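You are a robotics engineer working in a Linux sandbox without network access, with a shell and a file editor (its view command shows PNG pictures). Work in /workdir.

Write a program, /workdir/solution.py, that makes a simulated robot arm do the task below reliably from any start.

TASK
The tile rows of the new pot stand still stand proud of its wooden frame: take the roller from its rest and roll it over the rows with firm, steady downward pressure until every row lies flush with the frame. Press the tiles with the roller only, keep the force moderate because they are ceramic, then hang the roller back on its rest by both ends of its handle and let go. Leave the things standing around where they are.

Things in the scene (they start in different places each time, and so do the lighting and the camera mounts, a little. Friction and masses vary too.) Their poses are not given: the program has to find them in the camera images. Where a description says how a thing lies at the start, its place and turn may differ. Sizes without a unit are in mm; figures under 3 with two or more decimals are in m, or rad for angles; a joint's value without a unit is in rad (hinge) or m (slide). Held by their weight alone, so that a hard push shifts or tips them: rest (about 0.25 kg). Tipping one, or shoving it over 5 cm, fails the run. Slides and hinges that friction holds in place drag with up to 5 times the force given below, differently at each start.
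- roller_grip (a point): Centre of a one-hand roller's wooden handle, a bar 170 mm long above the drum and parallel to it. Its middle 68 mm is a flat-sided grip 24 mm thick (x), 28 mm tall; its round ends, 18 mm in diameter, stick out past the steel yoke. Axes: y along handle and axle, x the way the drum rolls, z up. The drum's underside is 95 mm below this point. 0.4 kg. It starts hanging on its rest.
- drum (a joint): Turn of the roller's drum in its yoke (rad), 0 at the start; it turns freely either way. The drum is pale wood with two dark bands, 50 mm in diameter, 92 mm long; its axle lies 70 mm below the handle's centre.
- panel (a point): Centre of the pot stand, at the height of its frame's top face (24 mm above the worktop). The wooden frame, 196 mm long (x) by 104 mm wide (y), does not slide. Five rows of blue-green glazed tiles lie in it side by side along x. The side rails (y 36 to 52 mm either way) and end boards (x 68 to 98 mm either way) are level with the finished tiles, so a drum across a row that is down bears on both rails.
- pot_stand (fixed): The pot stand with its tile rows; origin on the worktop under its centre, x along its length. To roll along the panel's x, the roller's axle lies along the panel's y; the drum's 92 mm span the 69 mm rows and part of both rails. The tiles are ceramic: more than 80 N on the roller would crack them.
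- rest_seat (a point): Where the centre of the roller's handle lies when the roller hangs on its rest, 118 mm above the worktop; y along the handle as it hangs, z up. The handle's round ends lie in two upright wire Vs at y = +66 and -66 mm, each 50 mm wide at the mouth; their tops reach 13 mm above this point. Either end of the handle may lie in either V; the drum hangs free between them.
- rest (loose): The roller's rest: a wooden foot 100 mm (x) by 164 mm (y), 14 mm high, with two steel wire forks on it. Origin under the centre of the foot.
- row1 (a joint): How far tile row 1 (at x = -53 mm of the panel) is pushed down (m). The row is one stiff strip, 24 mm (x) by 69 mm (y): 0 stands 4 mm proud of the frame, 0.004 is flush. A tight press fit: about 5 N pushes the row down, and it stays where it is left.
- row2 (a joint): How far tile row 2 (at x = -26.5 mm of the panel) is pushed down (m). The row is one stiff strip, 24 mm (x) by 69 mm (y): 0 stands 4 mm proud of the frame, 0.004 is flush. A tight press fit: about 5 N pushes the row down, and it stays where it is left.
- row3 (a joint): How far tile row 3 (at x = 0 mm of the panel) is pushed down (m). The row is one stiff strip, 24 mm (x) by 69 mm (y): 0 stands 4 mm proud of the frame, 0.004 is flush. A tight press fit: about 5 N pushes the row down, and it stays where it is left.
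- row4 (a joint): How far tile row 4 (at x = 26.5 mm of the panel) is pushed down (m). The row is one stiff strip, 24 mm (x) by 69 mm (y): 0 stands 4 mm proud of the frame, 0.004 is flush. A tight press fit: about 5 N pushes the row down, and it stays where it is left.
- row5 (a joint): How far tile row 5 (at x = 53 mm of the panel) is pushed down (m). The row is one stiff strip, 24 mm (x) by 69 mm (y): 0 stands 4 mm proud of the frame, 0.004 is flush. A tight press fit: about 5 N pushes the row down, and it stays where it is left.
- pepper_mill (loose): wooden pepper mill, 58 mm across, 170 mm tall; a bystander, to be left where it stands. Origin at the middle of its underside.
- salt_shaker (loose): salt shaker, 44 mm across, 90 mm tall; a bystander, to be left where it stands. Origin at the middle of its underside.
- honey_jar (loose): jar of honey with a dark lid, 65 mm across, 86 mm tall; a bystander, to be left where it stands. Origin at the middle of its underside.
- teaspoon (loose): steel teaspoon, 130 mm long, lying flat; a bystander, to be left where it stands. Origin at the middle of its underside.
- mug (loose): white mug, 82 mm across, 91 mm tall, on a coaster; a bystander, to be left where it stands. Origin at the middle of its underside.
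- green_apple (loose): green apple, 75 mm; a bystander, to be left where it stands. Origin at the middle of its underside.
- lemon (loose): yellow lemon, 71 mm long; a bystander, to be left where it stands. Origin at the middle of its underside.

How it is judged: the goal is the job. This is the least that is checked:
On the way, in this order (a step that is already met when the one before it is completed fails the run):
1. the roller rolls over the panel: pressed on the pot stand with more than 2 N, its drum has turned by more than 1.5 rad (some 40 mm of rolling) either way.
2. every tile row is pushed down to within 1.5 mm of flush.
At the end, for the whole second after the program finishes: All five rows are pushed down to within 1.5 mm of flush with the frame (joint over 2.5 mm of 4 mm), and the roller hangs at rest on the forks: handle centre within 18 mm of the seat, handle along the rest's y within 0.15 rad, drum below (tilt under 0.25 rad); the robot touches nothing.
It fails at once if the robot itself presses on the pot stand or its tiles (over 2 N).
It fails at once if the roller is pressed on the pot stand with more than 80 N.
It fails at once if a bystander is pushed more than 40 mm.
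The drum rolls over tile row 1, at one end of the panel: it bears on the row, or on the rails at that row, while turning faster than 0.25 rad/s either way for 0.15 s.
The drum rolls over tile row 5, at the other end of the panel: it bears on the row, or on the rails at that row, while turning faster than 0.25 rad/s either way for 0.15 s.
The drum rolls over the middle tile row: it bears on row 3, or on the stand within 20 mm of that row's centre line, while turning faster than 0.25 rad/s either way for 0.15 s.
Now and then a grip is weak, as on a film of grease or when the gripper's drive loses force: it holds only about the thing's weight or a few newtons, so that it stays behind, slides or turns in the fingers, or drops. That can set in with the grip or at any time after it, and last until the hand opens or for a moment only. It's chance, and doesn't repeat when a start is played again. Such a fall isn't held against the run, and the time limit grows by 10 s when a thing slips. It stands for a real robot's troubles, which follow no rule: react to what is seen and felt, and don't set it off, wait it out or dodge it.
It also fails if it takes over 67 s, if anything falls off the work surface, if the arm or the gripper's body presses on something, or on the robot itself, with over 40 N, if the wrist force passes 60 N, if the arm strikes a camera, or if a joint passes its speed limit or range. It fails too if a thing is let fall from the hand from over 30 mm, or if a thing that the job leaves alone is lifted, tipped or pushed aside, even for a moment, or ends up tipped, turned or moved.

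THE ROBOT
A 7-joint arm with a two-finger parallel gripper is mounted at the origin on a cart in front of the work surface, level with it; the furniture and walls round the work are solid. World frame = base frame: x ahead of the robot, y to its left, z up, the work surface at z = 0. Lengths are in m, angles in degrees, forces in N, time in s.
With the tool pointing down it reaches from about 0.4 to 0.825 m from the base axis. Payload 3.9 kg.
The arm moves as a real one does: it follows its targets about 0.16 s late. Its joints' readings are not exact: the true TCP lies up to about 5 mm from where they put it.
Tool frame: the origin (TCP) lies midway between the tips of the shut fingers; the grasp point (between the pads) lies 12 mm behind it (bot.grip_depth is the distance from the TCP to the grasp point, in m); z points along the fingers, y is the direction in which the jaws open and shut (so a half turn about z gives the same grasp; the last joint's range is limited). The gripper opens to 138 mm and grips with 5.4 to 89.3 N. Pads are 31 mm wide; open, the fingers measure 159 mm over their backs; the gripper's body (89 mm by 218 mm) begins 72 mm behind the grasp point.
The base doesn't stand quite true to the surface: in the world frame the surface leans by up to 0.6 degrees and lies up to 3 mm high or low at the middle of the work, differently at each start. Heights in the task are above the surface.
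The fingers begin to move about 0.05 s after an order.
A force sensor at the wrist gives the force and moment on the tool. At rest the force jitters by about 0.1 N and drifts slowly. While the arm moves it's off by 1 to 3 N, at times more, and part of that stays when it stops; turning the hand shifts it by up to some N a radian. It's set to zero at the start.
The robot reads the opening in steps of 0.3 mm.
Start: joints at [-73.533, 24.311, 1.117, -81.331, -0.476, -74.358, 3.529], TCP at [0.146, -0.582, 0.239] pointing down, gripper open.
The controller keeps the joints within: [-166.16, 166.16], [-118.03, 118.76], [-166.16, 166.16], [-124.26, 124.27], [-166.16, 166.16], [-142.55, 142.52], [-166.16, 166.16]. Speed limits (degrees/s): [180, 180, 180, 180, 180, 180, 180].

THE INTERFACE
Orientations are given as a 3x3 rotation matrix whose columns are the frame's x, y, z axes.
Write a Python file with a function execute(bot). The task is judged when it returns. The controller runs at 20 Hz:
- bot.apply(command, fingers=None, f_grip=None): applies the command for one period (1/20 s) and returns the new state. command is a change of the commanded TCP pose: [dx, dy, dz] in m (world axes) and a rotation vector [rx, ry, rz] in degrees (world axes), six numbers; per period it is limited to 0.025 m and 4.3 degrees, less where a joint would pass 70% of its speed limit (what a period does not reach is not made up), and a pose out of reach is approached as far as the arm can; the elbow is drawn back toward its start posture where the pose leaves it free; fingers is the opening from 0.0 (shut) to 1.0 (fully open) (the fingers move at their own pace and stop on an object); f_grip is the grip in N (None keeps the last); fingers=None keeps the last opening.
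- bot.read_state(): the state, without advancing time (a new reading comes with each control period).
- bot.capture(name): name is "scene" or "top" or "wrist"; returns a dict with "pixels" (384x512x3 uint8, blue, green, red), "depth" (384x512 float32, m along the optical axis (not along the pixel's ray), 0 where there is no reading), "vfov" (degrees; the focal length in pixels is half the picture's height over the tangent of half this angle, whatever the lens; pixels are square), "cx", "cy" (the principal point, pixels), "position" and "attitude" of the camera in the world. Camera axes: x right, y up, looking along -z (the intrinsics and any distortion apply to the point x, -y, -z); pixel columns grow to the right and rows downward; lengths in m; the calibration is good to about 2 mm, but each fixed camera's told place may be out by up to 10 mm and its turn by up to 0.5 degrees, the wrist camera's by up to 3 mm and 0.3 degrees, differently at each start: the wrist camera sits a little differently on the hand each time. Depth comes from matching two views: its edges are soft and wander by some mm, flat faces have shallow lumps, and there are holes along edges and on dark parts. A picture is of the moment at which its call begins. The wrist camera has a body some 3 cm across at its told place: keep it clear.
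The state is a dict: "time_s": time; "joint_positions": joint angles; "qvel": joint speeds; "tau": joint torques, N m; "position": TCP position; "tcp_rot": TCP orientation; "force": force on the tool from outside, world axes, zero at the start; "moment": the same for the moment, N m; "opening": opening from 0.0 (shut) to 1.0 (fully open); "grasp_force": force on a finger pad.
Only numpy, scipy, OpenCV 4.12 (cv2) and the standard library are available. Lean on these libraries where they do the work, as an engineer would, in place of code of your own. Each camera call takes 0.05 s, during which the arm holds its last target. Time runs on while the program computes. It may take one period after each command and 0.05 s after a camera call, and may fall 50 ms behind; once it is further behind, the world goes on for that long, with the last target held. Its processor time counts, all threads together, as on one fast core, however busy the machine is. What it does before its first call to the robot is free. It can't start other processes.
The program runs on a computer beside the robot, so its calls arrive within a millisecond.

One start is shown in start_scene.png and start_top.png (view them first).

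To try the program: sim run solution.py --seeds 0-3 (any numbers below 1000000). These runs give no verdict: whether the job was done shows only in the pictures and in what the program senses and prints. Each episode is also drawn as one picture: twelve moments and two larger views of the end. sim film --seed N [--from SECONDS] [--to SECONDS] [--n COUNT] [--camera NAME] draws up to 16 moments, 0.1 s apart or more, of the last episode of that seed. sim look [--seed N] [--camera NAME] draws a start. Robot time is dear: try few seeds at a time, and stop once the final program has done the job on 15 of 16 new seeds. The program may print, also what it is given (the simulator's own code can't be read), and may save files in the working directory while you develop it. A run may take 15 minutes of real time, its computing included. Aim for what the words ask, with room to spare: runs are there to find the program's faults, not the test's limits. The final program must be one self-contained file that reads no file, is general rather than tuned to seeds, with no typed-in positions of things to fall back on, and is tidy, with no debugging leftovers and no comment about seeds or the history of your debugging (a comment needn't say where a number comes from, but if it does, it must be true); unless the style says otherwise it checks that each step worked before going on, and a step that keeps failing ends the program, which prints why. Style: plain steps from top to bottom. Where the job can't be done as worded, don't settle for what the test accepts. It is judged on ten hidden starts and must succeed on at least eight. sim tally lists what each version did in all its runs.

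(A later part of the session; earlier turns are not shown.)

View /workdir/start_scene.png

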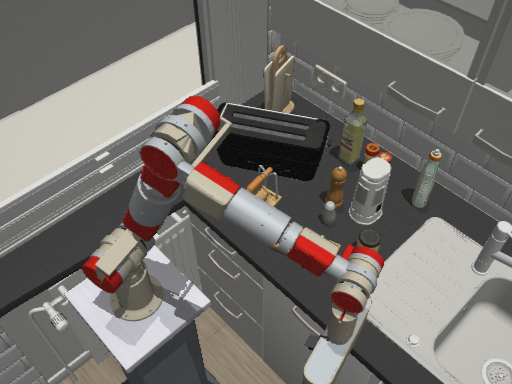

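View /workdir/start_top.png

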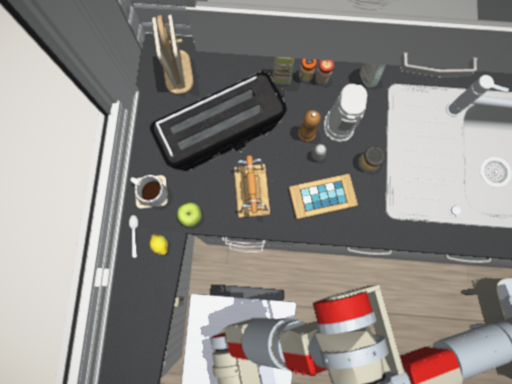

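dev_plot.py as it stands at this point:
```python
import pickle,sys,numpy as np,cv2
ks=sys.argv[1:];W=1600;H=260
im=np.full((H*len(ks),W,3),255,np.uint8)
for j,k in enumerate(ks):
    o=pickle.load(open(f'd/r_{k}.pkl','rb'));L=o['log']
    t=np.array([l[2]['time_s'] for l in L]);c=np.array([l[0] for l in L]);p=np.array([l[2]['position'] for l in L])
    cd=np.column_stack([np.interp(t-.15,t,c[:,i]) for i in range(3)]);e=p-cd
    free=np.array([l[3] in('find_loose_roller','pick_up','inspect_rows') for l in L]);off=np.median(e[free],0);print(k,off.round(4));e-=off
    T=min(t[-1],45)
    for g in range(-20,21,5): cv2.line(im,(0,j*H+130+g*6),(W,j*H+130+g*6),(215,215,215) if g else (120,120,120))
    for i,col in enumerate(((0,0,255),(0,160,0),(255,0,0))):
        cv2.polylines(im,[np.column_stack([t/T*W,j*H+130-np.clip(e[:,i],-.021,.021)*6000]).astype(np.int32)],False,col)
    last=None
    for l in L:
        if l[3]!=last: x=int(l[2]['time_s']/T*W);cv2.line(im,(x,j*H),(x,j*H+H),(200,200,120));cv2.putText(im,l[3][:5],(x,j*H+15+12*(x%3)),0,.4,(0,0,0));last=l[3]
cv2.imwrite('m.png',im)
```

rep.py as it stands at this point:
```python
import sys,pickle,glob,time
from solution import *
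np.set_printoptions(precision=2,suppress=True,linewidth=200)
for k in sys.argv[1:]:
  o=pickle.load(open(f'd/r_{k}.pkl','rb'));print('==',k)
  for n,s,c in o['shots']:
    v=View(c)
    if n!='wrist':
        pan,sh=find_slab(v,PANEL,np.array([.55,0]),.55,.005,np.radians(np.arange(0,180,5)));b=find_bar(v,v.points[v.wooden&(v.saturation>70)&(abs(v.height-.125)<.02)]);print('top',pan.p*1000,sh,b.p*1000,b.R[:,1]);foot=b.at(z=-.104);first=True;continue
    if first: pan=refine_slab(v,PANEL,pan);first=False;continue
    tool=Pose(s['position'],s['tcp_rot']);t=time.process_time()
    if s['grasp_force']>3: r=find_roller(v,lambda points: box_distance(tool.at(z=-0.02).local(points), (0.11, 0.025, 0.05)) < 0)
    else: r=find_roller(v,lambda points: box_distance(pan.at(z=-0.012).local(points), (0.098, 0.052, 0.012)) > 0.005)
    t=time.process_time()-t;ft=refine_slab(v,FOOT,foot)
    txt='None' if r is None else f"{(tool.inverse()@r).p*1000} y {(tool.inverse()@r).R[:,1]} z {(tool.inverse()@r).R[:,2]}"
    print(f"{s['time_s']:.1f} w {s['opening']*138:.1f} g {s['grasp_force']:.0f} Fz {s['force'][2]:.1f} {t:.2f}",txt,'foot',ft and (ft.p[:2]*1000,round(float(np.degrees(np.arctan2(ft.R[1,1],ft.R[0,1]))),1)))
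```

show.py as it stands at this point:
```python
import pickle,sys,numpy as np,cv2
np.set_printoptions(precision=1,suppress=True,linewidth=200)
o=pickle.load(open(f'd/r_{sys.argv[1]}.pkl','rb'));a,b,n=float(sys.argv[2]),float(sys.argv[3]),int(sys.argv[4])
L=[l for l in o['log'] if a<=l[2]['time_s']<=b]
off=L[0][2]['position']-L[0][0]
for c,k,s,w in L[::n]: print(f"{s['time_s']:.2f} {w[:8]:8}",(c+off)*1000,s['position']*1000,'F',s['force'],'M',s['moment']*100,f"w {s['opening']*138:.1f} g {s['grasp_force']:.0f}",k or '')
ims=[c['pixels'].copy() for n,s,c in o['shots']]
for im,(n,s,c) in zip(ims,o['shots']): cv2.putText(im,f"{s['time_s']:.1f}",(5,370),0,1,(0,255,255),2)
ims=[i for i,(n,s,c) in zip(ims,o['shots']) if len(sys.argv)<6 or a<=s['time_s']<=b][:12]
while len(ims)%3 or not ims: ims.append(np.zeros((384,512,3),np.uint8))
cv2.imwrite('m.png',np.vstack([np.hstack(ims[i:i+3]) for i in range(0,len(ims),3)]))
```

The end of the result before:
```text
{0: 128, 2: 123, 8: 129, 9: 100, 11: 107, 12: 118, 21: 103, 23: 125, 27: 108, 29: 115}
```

```bash
cd /workdir; sim run dev.py --seeds 5,118,129,103,108,115 | grep -v drawn
```

```text
seed 5: ran (30.97 s, 0.17 s of it while the program computed)
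  peaks (forces smoothed over 0.04 s; joint_speed as a share of its limit): {'wrist_N': 37.78, 'joint_speed': 0.26}
  printed:
      0.0-  3.7 measure_panel [469.3  -1.7  18.4] yaw -20.5 z [ 0.01 -0.01  1.  ]
      3.7-  5.4 find_loose_roller roller [ 451.7 -183.7  110.3] yaw -18.9 z [ 0.01 -0.01  1.  ] | seat [ 451.9 -184.2  110.8] yaw -19.1 z [ 0.01 -0.01  1.  ]
      5.4-  5.4 plan_grasp [ -0.   0. -20.] z [-0.01  0.01 -1.  ] room 110
      9.6-  9.6 plan_stroke leans [19.  0.] track 0.0
      9.6-  9.6 plan_route [-85.  -0.  36.] [-89.  -7.  33.] [-106.  -38.   18.] [-110.  -44.   15.] room 63
     11.6- 21.5 roll load 14..43 axle [-69.4  -2.1  24.2] [75.4  3.  25.1]
     21.5- 21.5 plan_route [-85.  -0.  36.] [-89.  -7.  33.] [-106.  -37.   18.] [-110.  -44.   15.] room 63
     25.8- 26.9 let_go .
     26.9- 27.9 find_loose_roller roller [ 451.9 -185.   110.4] yaw -19.2 z [ 0.   -0.01  1.  ] | seat [ 452.4 -186.2  110.8] yaw -19.1 z [ 0.   -0.01  1.  ]
     27.9- 29.6 inspect_rows  rows [-0.2832 -0.2154 -0.3929 -0.2119 -0.0264]
    Done: the rows are flush and the roller hangs on its rest.
    log 459909 end 29.6
seed 118: ran (35.48 s, 0.07 s of it while the program computed)
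  peaks (forces smoothed over 0.04 s; joint_speed as a share of its limit): {'wrist_N': 39.93, 'joint_speed': 0.45}
  printed:
      0.0-  3.5 measure_panel [495.3 -67.   19.4] yaw -38.5 z [ 0.01 -0.01  1.  ]
      3.5-  6.2 find_loose_roller roller [ 491.4 -350.4  110.5] yaw 16.3 z [ 0. -0.  1.] | seat [ 488.7 -351.2  111.5] yaw 16.5 z [ 0.01 -0.01  1.  ]
      6.2-  6.2 plan_grasp [ -0.   0. -20.] z [-0.  0. -1.] room 97
     10.6- 10.6 plan_stroke leans [19.  0.] track 0.0
     10.6- 10.6 plan_route [-85.  -0.  36.] [-107.    5.   33.] [-209.   27.   18.] [-231.   32.   15.] room 72
     13.9- 23.8 roll load 21..44 axle [-69.2  -0.2  23.6] [68.   3.4 24. ]
     23.8- 23.8 plan_route [-85.  -0.  36.] [-107.    5.   33.] [-209.   27.   18.] [-231.   32.   15.] room 72
     29.4- 30.6 let_go .
     30.6- 31.8 find_loose_roller roller [ 480.4 -348.6  110.6] yaw 16.1 z [0.   0.01 1.  ] | seat [ 485.9 -348.2  111.5] yaw 16.0 z [ 0.01 -0.01  1.  ]
     31.8- 34.1 inspect_rows  rows [-0.1024 -0.2079  0.0652 -0.2709 -0.087 ]
    Done: the rows are flush and the roller hangs on its rest.
    log 275967 end 34.1
seed 129: ran (47.85 s, 1.0 s of it while the program computed)
  peaks (forces smoothed over 0.04 s; joint_speed as a share of its limit): {'wrist_N': 33.26, 'joint_speed': 0.16}
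  printed:
      0.0-  3.9 measure_panel [467.6  41.4  21.5] yaw 33.5 z [ 0.   -0.01  1.  ]
      3.9-  6.0 find_loose_roller roller [ 563.7 -200.   114. ] yaw -6.3 z [ 0.   -0.01  1.  ] | seat [ 560.6 -200.   114.4] yaw -6.6 z [-0.   -0.01  1.  ]
      6.0-  6.0 plan_grasp [ -0.   0. -20.] z [-0.    0.01 -1.  ] room 15
     10.2- 10.2 plan_stroke leans [0. 6.] track 0.0
     10.2- 10.2 plan_route [ -1.  -0. 130.] [-22. -72. 130.] [-122. -119.  129.] [-183.  -81.  129.] [-182.  -81.   14.] room 26
    18.1 s: the handle gave way in the fingers under the load
     18.4- 18.4 see_hold hold [ -0.1  -1.5 -27.1] y [ 1.    -0.002 -0.005] z [-0.005 -0.005 -1.   ] w 23.4
     21.3- 21.3 see_hold hold [ -2.7   0.4 -18.8] y [1.    0.003 0.004] z [ 0.004  0.001 -1.   ] w 23.7
     22.0- 22.0 see_hold hold [ -0.1  -0.9 -20.2] y [ 1.    -0.007 -0.001] z [-0.001  0.013 -1.   ] w 23.7
     18.4- 22.0 regrip_on_panel .
     18.1- 22.0 recover .
     22.0- 22.0 plan_stroke leans [0. 6.] track 0.0
     23.5- 34.0 roll load 30..38 axle [-67.7   0.6  24. ] [79.5  2.  24.7]
     34.0- 34.0 plan_route [ -1.  -0. 130.] [-22. -72. 130.] [-122. -118.  129.] [-183.  -81.  129.] [-182.  -81.   14.] room 26
     41.9- 43.0 let_go .
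     43.0- 44.0 find_loose_roller roller [ 557.2 -198.6  113.9] yaw -6.4 z [0. 0. 1.] | seat [ 560.  -199.9  114.5] yaw -6.6 z [-0.   -0.01  1.  ]
     44.0- 46.5 inspect_rows  rows [-0.1126  0.0612 -0.219  -0.0121 -0.1379]
    Done: the rows are flush and the roller hangs on its rest.
    log 282869 end 46.5
seed 103: ran (40.64 s, 1.29 s of it while the program computed)
  peaks (forces smoothed over 0.04 s; joint_speed as a share of its limit): {'wrist_N': 39.5, 'joint_speed': 0.25}
  printed:
      0.0-  3.6 measure_panel [491.  -30.9  19.1] yaw -6.5 z [ 0. -0.  1.]
      3.6-  6.2 find_loose_roller roller [ 542.4 -356.4  111.1] yaw 5.9 z [ 0.   -0.01  1.  ] | seat [ 542.3 -356.6  112.1] yaw 5.8 z [ 0. -0.  1.]
      6.2-  6.2 plan_grasp [  0.  -0. -20.] z [-0.    0.01 -1.  ] room 57
     10.3- 10.3 plan_stroke leans [19.  0.] track 0.0
     10.3- 10.3 plan_route [ -0.  -0. 130.] [-40.  -5. 130.] [-223.  -28.  129.] [-263.  -33.  129.] [-262.  -32.   15.] room 33
     15.6- 25.8 roll load 18..43 axle [-73.3   0.9  22.9] [77.6  3.6 23.9]
     25.8- 25.8 plan_route [ -0.  -0. 130.] [-40.  -5. 130.] [-223.  -27.  129.] [-263.  -32.  129.] [-262.  -32.   15.] room 32
     33.9- 35.0 let_go .
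     35.0- 36.6 find_loose_roller roller [ 534.7 -357.8  111.1] yaw 5.9 z [-0.    0.01  1.  ] | seat [ 542.9 -357.1  112.2] yaw 5.8 z [ 0. -0.  1.]
     36.6- 39.3 inspect_rows  rows [-0.0271 -0.3599 -0.1904 -0.2053 -0.189 ]
    Done: the rows are flush and the roller hangs on its rest.
    log 196228 end 39.3
seed 108: ran (39.1 s, 1.1 s of it while the program computed)
  peaks (forces smoothed over 0.04 s; joint_speed as a share of its limit): {'wrist_N': 36.13, 'joint_speed': 0.16}
  printed:
      0.0-  2.5 measure_panel [ 505.4 -306.    19.7] yaw -19.0 z [-0.01 -0.01  1.  ]
      2.5-  5.0 find_loose_roller roller [479.3 -46.4 114.7] yaw 15.1 z [-0. -0.  1.] | seat [477.7 -48.  115.4] yaw 15.1 z [-0.   -0.01  1.  ]
      5.0-  5.0 plan_grasp [  0.   0. -20.] z [ 0.  0. -1.] room 14
      9.8-  9.8 plan_stroke leans [6. 0.] track 0.0
      9.8-  9.8 plan_route [ -1.   1. 130.] [ 25. -60. 130.] [146. -58. 131.] [206.  -6. 131.] [207.  -7.  15.] room 22
     15.2- 25.8 roll load 28..39 axle [-70.6  -0.4  23.9] [66.7  2.2 24.3]
     25.8- 25.8 plan_route [ -1.   1. 130.] [ 25. -60. 130.] [145. -58. 131.] [206.  -6. 131.] [206.  -7.  15.] room 22
     33.2- 34.3 let_go .
     34.3- 35.4 find_loose_roller roller [477.9 -46.3 114.7] yaw 14.8 z [-0.  0.  1.] | seat [476.9 -47.5 115.4] yaw 14.6 z [-0.   -0.01  1.  ]
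     35.4- 37.8 inspect_rows  rows [ 0.0924 -0.2548 -0.4053 -0.384  -0.1617]
    Done: the rows are flush and the roller hangs on its rest.
    log 314512 end 37.8
seed 115: ran (34.15 s, 0.4 s of it while the program computed)
  peaks (forces smoothed over 0.04 s; joint_speed as a share of its limit): {'wrist_N': 37.6, 'joint_speed': 0.16}
  printed:
      0.0-  4.0 measure_panel [495.3  48.1  17.2] yaw 33.0 z [ 0.01 -0.    1.  ]
      4.0-  6.1 find_loose_roller roller [ 467.7 -218.   111. ] yaw -4.2 z [0. 0. 1.] | seat [ 465.2 -217.7  111.9] yaw -4.2 z [ 0. -0.  1.]
      6.1-  6.1 plan_grasp [  0.  -0. -20.] z [-0. -0. -1.] room 92
     10.2- 10.2 plan_stroke leans [0. 0.] track 0.0
     10.2- 10.2 plan_route [-85.  -0.  36.] [-104.    8.   33.] [-194.   45.   17.] [-213.   53.   14.] room 16
     13.2- 23.6 roll load 31..43 axle [-66.1  -1.7  23. ] [78.4 -1.4 23.9]
     23.6- 23.6 plan_route [-85.  -0.  36.] [-104.    8.   33.] [-194.   45.   17.] [-213.   53.   13.] room 15
     28.6- 29.8 let_go .
     29.8- 31.0 find_loose_roller roller [ 461.5 -215.2  111.1] yaw -3.8 z [ 0. -0.  1.] | seat [ 462.4 -215.6  111.9] yaw -4.2 z [ 0. -0.  1.]
     31.0- 32.8 inspect_rows  rows [-0.3152 -0.2148 -0.0506 -0.1768 -0.3009]
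    Done: the rows are flush and the roller hangs on its rest.
    log 223649 end 32.8
6 run
```

```bash
cd /workdir; cat > fplot.py <<'E'
import pickle,sys,numpy as np,cv2
ks=sys.argv[1:];W=1500;H=260
im=np.full((H*len(ks),W,3),255,np.uint8)
for j,k in enumerate(ks):
    o=pickle.load(open(f'd/r_{k}.pkl','rb'));L=[l for l in o['log'] if l[3]=='roll']
    t=np.arange(len(L))*.05;F=np.array([l[2]['force'] for l in L]);F-=F[5]
    c=np.array([l[0] for l in L])+[.146,-.582,.239];p=np.array([l[2]['position'] for l in L]);tilt=np.degrees([l[2]['tcp_rot'][1,2] for l in L])
    for g in range(0,51,10): cv2.line(im,(0,j*H+220-g*4),(W,j*H+220-g*4),(200,200,200))
    for y,col in ((F[:,2],(0,0,0)),(F[:,1],(0,160,0)),((p-c)[:,2]*1000,(255,0,0)),(abs(tilt),(0,0,255)),((p[:,1]-p[:,1].min())*300,(0,200,255))):
        cv2.polylines(im,[np.column_stack([t*120,j*H+220-y*4]).astype(np.int32)],False,col)
cv2.imwrite('m2.png',im)
E
python3 fplot.py 459909 275967 196228 223649; python3 dev_plot.py 459909 275967 196228 282869
```

View /workdir/m2.png

View /workdir/m.png

```text
459909 [ 0.1461 -0.5822  0.2388]
275967 [ 0.1466 -0.582   0.2385]
196228 [ 0.1464 -0.5819  0.2387]
282869 [ 0.146  -0.582   0.2387]
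```

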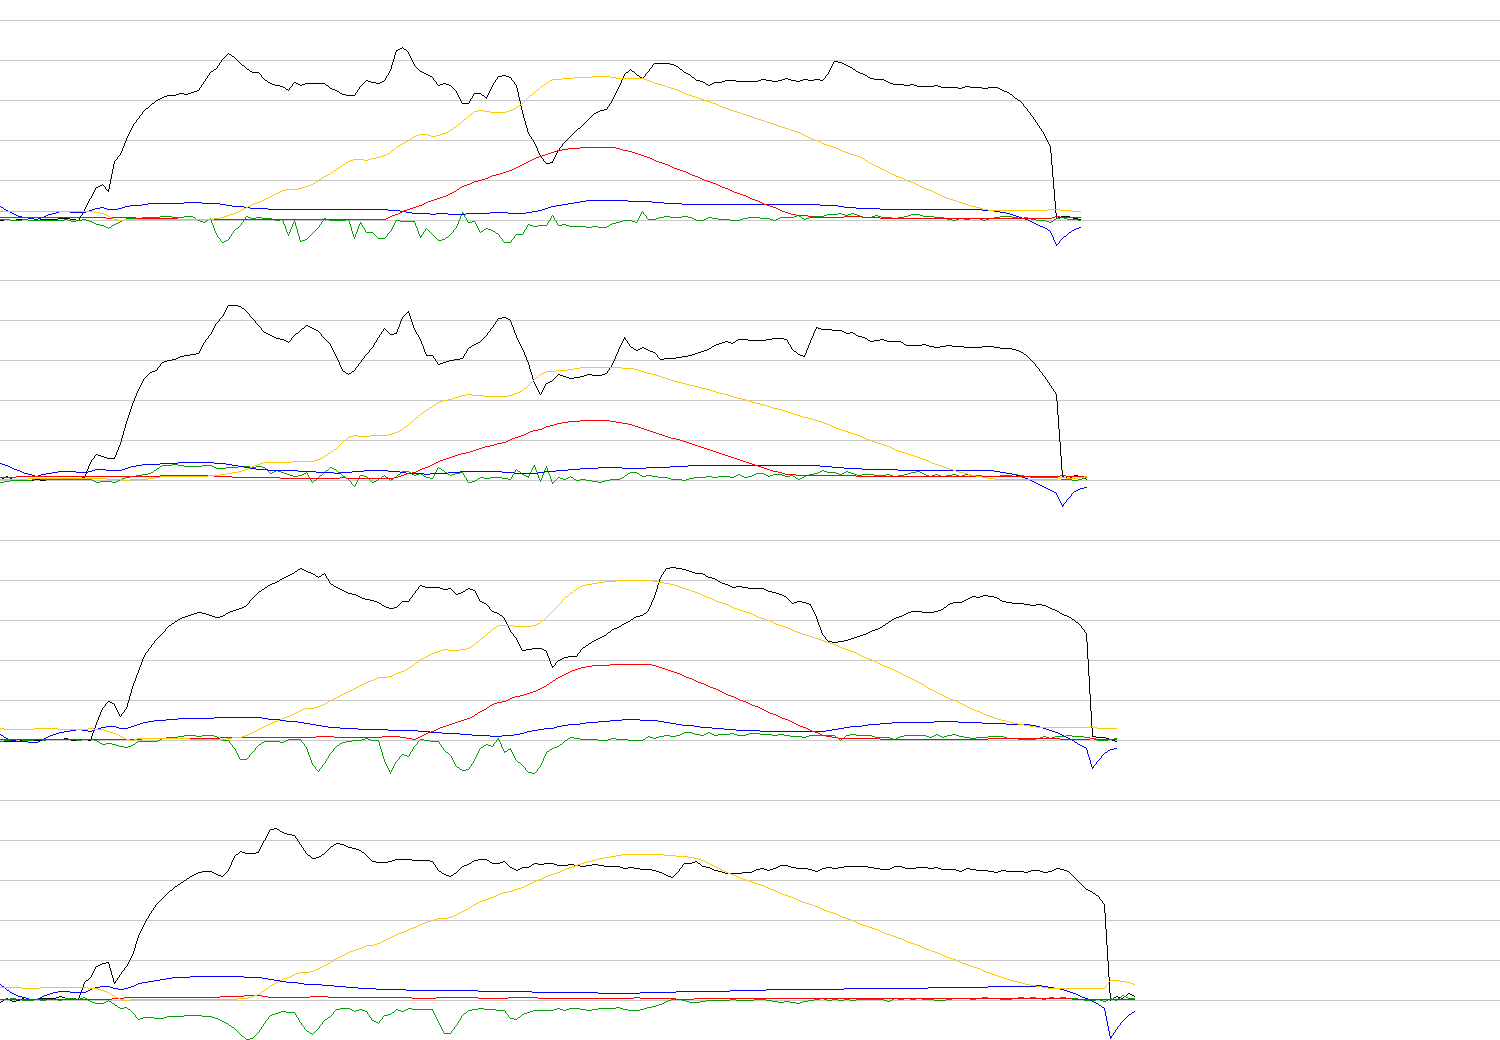

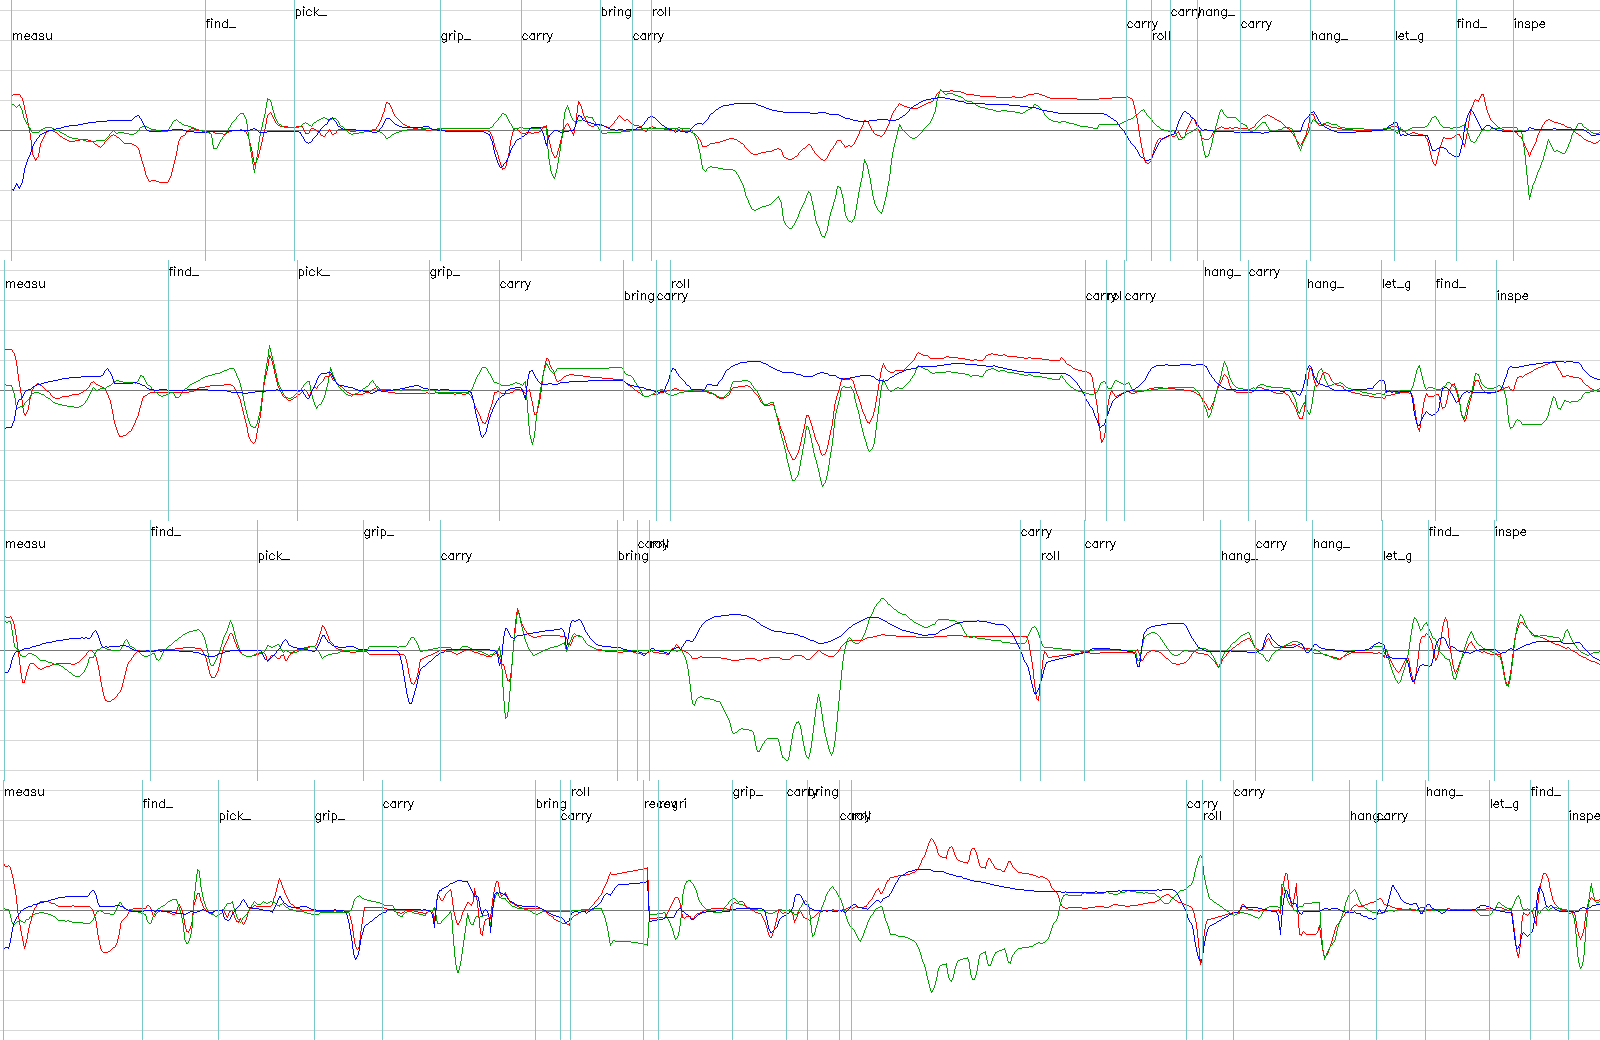

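```bash
cd /workdir; OMP_NUM_THREADS=1 python3 rep.py 196228 275967 223649; python3 show.py 196228 30.5 35.5 4 1 | cut -c1-100
```

View /workdir/m.png

```text
== 196228
top [493.9  -10.15  17.46] 0.7074176073074341 [ 547.02 -337.03  109.25] [ 0.99  0.11 -0.  ]
6.2 w 137.9 g 0 Fz 0.0 0.06 [34.38 18.86 98.83] y [ 1.    0.01 -0.  ] z [-0.  0. -1.] foot (array([ 541.14, -355.8 ]), 5.8)
9.6 w 23.7 g 80 Fz 2.0 0.07 [  2.29   0.93 -19.96] y [ 1.    0.   -0.01] z [-0.01 -0.   -1.  ] foot (array([ 541.25, -357.  ]), 5.3)
10.3 w 23.7 g 80 Fz -3.5 0.06 [  2.35   1.35 -20.31] y [ 1. -0. -0.] z [-0.    0.01 -1.  ] foot (array([ 541.14, -355.8 ]), 5.8)
15.6 w 23.7 g 80 Fz -4.1 0.07 [  1.65   1.29 -20.2 ] y [ 1.   -0.01 -0.01] z [-0.01  0.   -1.  ] foot (array([ 538.42, -353.06]), 5.8)
25.8 w 23.7 g 80 Fz -4.3 0.08 [  2.45   1.4  -20.06] y [ 1.   -0.01 -0.01] z [-0.01  0.   -1.  ] foot (array([ 538.42, -353.06]), 5.8)
30.7 w 23.7 g 80 Fz -4.3 0.08 [  2.22   1.45 -20.01] y [ 1.   -0.01 -0.  ] z [-0.  0. -1.] foot (array([ 539.94, -355.92]), 6.3)
36.6 w 46.1 g 0 Fz -0.4 0.08 [39.83 -3.28 99.28] y [ 1. -0. -0.] z [-0.   -0.01 -1.  ] foot (array([ 543.14, -357.38]), 5.8)
39.3 w 46.1 g 0 Fz -0.6 0.02 None foot (array([ 538.42, -353.06]), 5.8)
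== 275967
top [491.53 -61.9   24.33] 0.7107118368148804 [ 484.45 -349.7   117.78] [0.96 0.28 0.02]
6.2 w 137.9 g 0 Fz -0.3 0.08 [47.65  2.69 99.41] y [1. 0. 0.] z [ 0.  0. -1.] foot (array([ 488.43, -350.4 ]), 16.5)
9.8 w 23.7 g 80 Fz 0.9 0.08 [  0.18  -0.88 -19.82] y [ 1. -0. -0.] z [-0. -0. -1.] foot (array([ 486.77, -349.02]), 16.0)
10.6 w 23.7 g 80 Fz -4.6 0.06 [  0.51  -0.94 -19.99] y [ 1. -0. -0.] z [-0.  0. -1.] foot (array([ 484.19, -346.66]), 16.0)
13.9 w 23.7 g 80 Fz -4.0 0.07 [  0.19  -0.87 -19.73] y [ 1.   -0.   -0.01] z [-0.01 -0.01 -1.  ] foot (array([ 484.42, -345.33]), 16.5)
23.8 w 23.7 g 80 Fz -3.9 0.08 [  0.2   -1.06 -19.72] y [ 1.    0.   -0.01] z [-0.01 -0.   -1.  ] foot (array([ 484.42, -345.33]), 16.5)
26.5 w 23.7 g 80 Fz -4.0 0.08 [  0.81  -0.65 -19.98] y [ 1.   -0.01  0.  ] z [ 0.  0. -1.] foot (array([ 484.42, -345.33]), 16.5)
31.8 w 46.1 g 0 Fz 0.0 0.07 [36.46 -0.27 99.05] y [1.   0.01 0.  ] z [ 0.   -0.01 -1.  ] foot (array([ 485.34, -346.33]), 16.0)
34.1 w 46.1 g 0 Fz -0.3 0.01 None foot (array([ 482.18, -344.12]), 16.0)
== 223649
top [489.37  43.    25.87] 0.6965159177780151 [ 457.81 -219.53  121.64] [ 1.   -0.06  0.  ]
6.1 w 137.9 g 0 Fz -1.1 0.05 [50.77 -2.83 98.8 ] y [1. 0. 0.] z [ 0. -0. -1.] foot (array([ 465.23, -218.22]), -4.2)
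9.5 w 23.7 g 80 Fz 0.3 0.05 [  0.25  -0.36 -19.46] y [ 1.   -0.   -0.01] z [-0.01 -0.   -1.  ] foot (array([ 462.83, -218.03]), -4.7)
10.2 w 23.7 g 80 Fz -4.3 0.04 [  0.21  -0.23 -19.48] y [ 1.   -0.01 -0.01] z [-0.01 -0.   -1.  ] foot (array([ 461.21, -215.54]), -4.2)
13.2 w 23.7 g 80 Fz -4.8 0.06 [  0.14  -0.15 -19.92] y [ 1. -0. -0.] z [-0.  0. -1.] foot None
23.6 w 23.7 g 80 Fz -4.4 0.06 [  0.86  -0.45 -19.62] y [ 1.    0.   -0.01] z [-0.01 -0.   -1.  ] foot None
25.6 w 23.7 g 80 Fz -4.9 0.06 [  0.91  -0.57 -19.5 ] y [ 1.    0.   -0.01] z [-0.01 -0.01 -1.  ] foot (array([ 462.43, -215.03]), -4.2)
31.0 w 46.1 g 0 Fz -1.3 0.06 [41.05 -1.39 98.85] y [ 1.   -0.01 -0.  ] z [-0.  0. -1.] foot (array([ 462.41, -215.63]), -4.2)
32.8 w 46.1 g 0 Fz -1.6 0.10 None foot (array([ 458.51, -210.56]), -3.7)
30.53 hang_up  [ 541.6 -352.8  222. ] [ 541.6 -352.8  222. ] F [-0.6  1.3 -4.3] M [ 7.7  0.  -0.9] w
30.84 carry    [ 541.5 -352.8  221.4] [ 540.4 -355.1  221.9] F [-0.5  1.5 -4.2] M [8.3 0.6 0.9] w 23
31.04 carry    [ 541.  -353.   209.7] [ 540.5 -356.6  221.6] F [-0.4  1.7 -3.1] M [10.2 -1.   0.9] w
31.24 carry    [ 540.1 -353.4  187.8] [ 540.  -356.4  207. ] F [-0.7  2.  -3.3] M [10.8  2.2 -0.3] w
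31.44 carry    [ 539.  -353.9  162.6] [ 538.7 -355.8  182.4] F [-0.2  2.  -4. ] M [ 9.6 -1.5  0.8] w
31.64 carry    [ 538.1 -354.3  140.7] [ 537.9 -355.4  157.2] F [-0.3  1.  -4. ] M [ 8.1 -1.4  0.3] w
31.84 carry    [ 537.6 -354.5  129. ] [ 537.  -355.5  137.5] F [-0.7  1.  -5. ] M [ 9.4 -0.1  0.6] w
32.04 carry    [ 537.6 -354.5  121.4] [ 536.2 -356.6  128.9] F [-0.6  1.7 -3.9] M [ 8.7 -0.   0.1] w
32.24 hang_up  [ 537.6 -354.5  114.4] [ 535.8 -357.1  118.8] F [-0.9  1.8 -4.9] M [10.  -0.7  0.2] w
32.44 hang_up  [ 537.6 -354.5  114.4] [ 535.3 -357.6  115. ] F [-0.6  1.5 -4.2] M [ 9.4  0.7 -0.6] w
32.64 hang_up  [ 537.6 -354.5  113.3] [ 534.9 -358.2  114.8] F [-0.7  1.5 -4.4] M [9.2 0.6 0.3] w 23
32.84 hang_up  [ 537.6 -354.5  109.3] [ 534.6 -358.6  112.7] F [-0.5  1.6 -4.3] M [10.9  0.1 -0.6] w
33.04 hang_up  [ 537.6 -354.5  103.5] [ 535.1 -357.8  108. ] F [-0.5  1.4 -4.1] M [ 9.9 -0.8  0.1] w
33.24 hang_up  [ 537.6 -354.5   97.3] [ 535.5 -357.2  102. ] F [-0.8  2.  -4. ] M [9.  1.7 0.3] w 23
33.44 hang_up  [ 537.6 -354.5   92.2] [ 535.5 -357.2   96.2] F [-0.8  1.4 -3.9] M [ 9.5  0.5 -0.1] w
33.64 hang_up  [ 537.6 -354.5   89.5] [ 535.6 -356.8   91.7] F [-0.4  2.1 -3.2] M [25.  -6.4  3.4] w
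33.84 hang_up  [ 537.6 -354.5   89.4] [ 535.5 -356.5   90.9] F [-0.7  2.7  1.1] M [ 34.8 -17.2   4.1
34.04 let_go   [ 535.1 -356.7   91. ] [ 533.6 -359.2   89.9] F [-0.4  1.2 -0.8] M [ 6.8 -0.1  1.4] w
34.24 let_go   [ 535.1 -356.7   91. ] [ 530.6 -363.6   89.9] F [-0.4  1.9 -0.2] M [ 8.6 -2.   0.1] w
34.44 let_go   [ 535.1 -356.7   92.1] [ 530.8 -363.4   89.8] F [-0.5  1.9 -0.3] M [10.9 -2.9 -0.6] w
34.64 let_go   [ 535.2 -356.7  113.8] [ 530.3 -357.2   91.4] F [-0.8  1.6 -1.5] M [11.8  0.6  0.5] w
34.84 let_go   [ 535.3 -356.7  144.5] [ 532.8 -355.   118.6] F [-0.2  1.2  0.5] M [ 9.3 -1.4  1. ] w
35.04 let_go   [ 535.3 -356.7  160.1] [ 536.5 -354.5  148.4] F [-0.3  3.1 -0.3] M [21.5 -6.   0.7] w
35.24 find_loo [ 516.6 -359.4  185.1] [ 530.3 -357.7  163.1] F [ 0.6  2.3 -2.6] M [15.1 -4.   0.2] w
35.44 find_loo [ 497.8 -362.2  210.1] [ 512.5 -363.9  196.6] F [-0.6  1.3 -0.1] M [10.4  2.6  0.6] w
```

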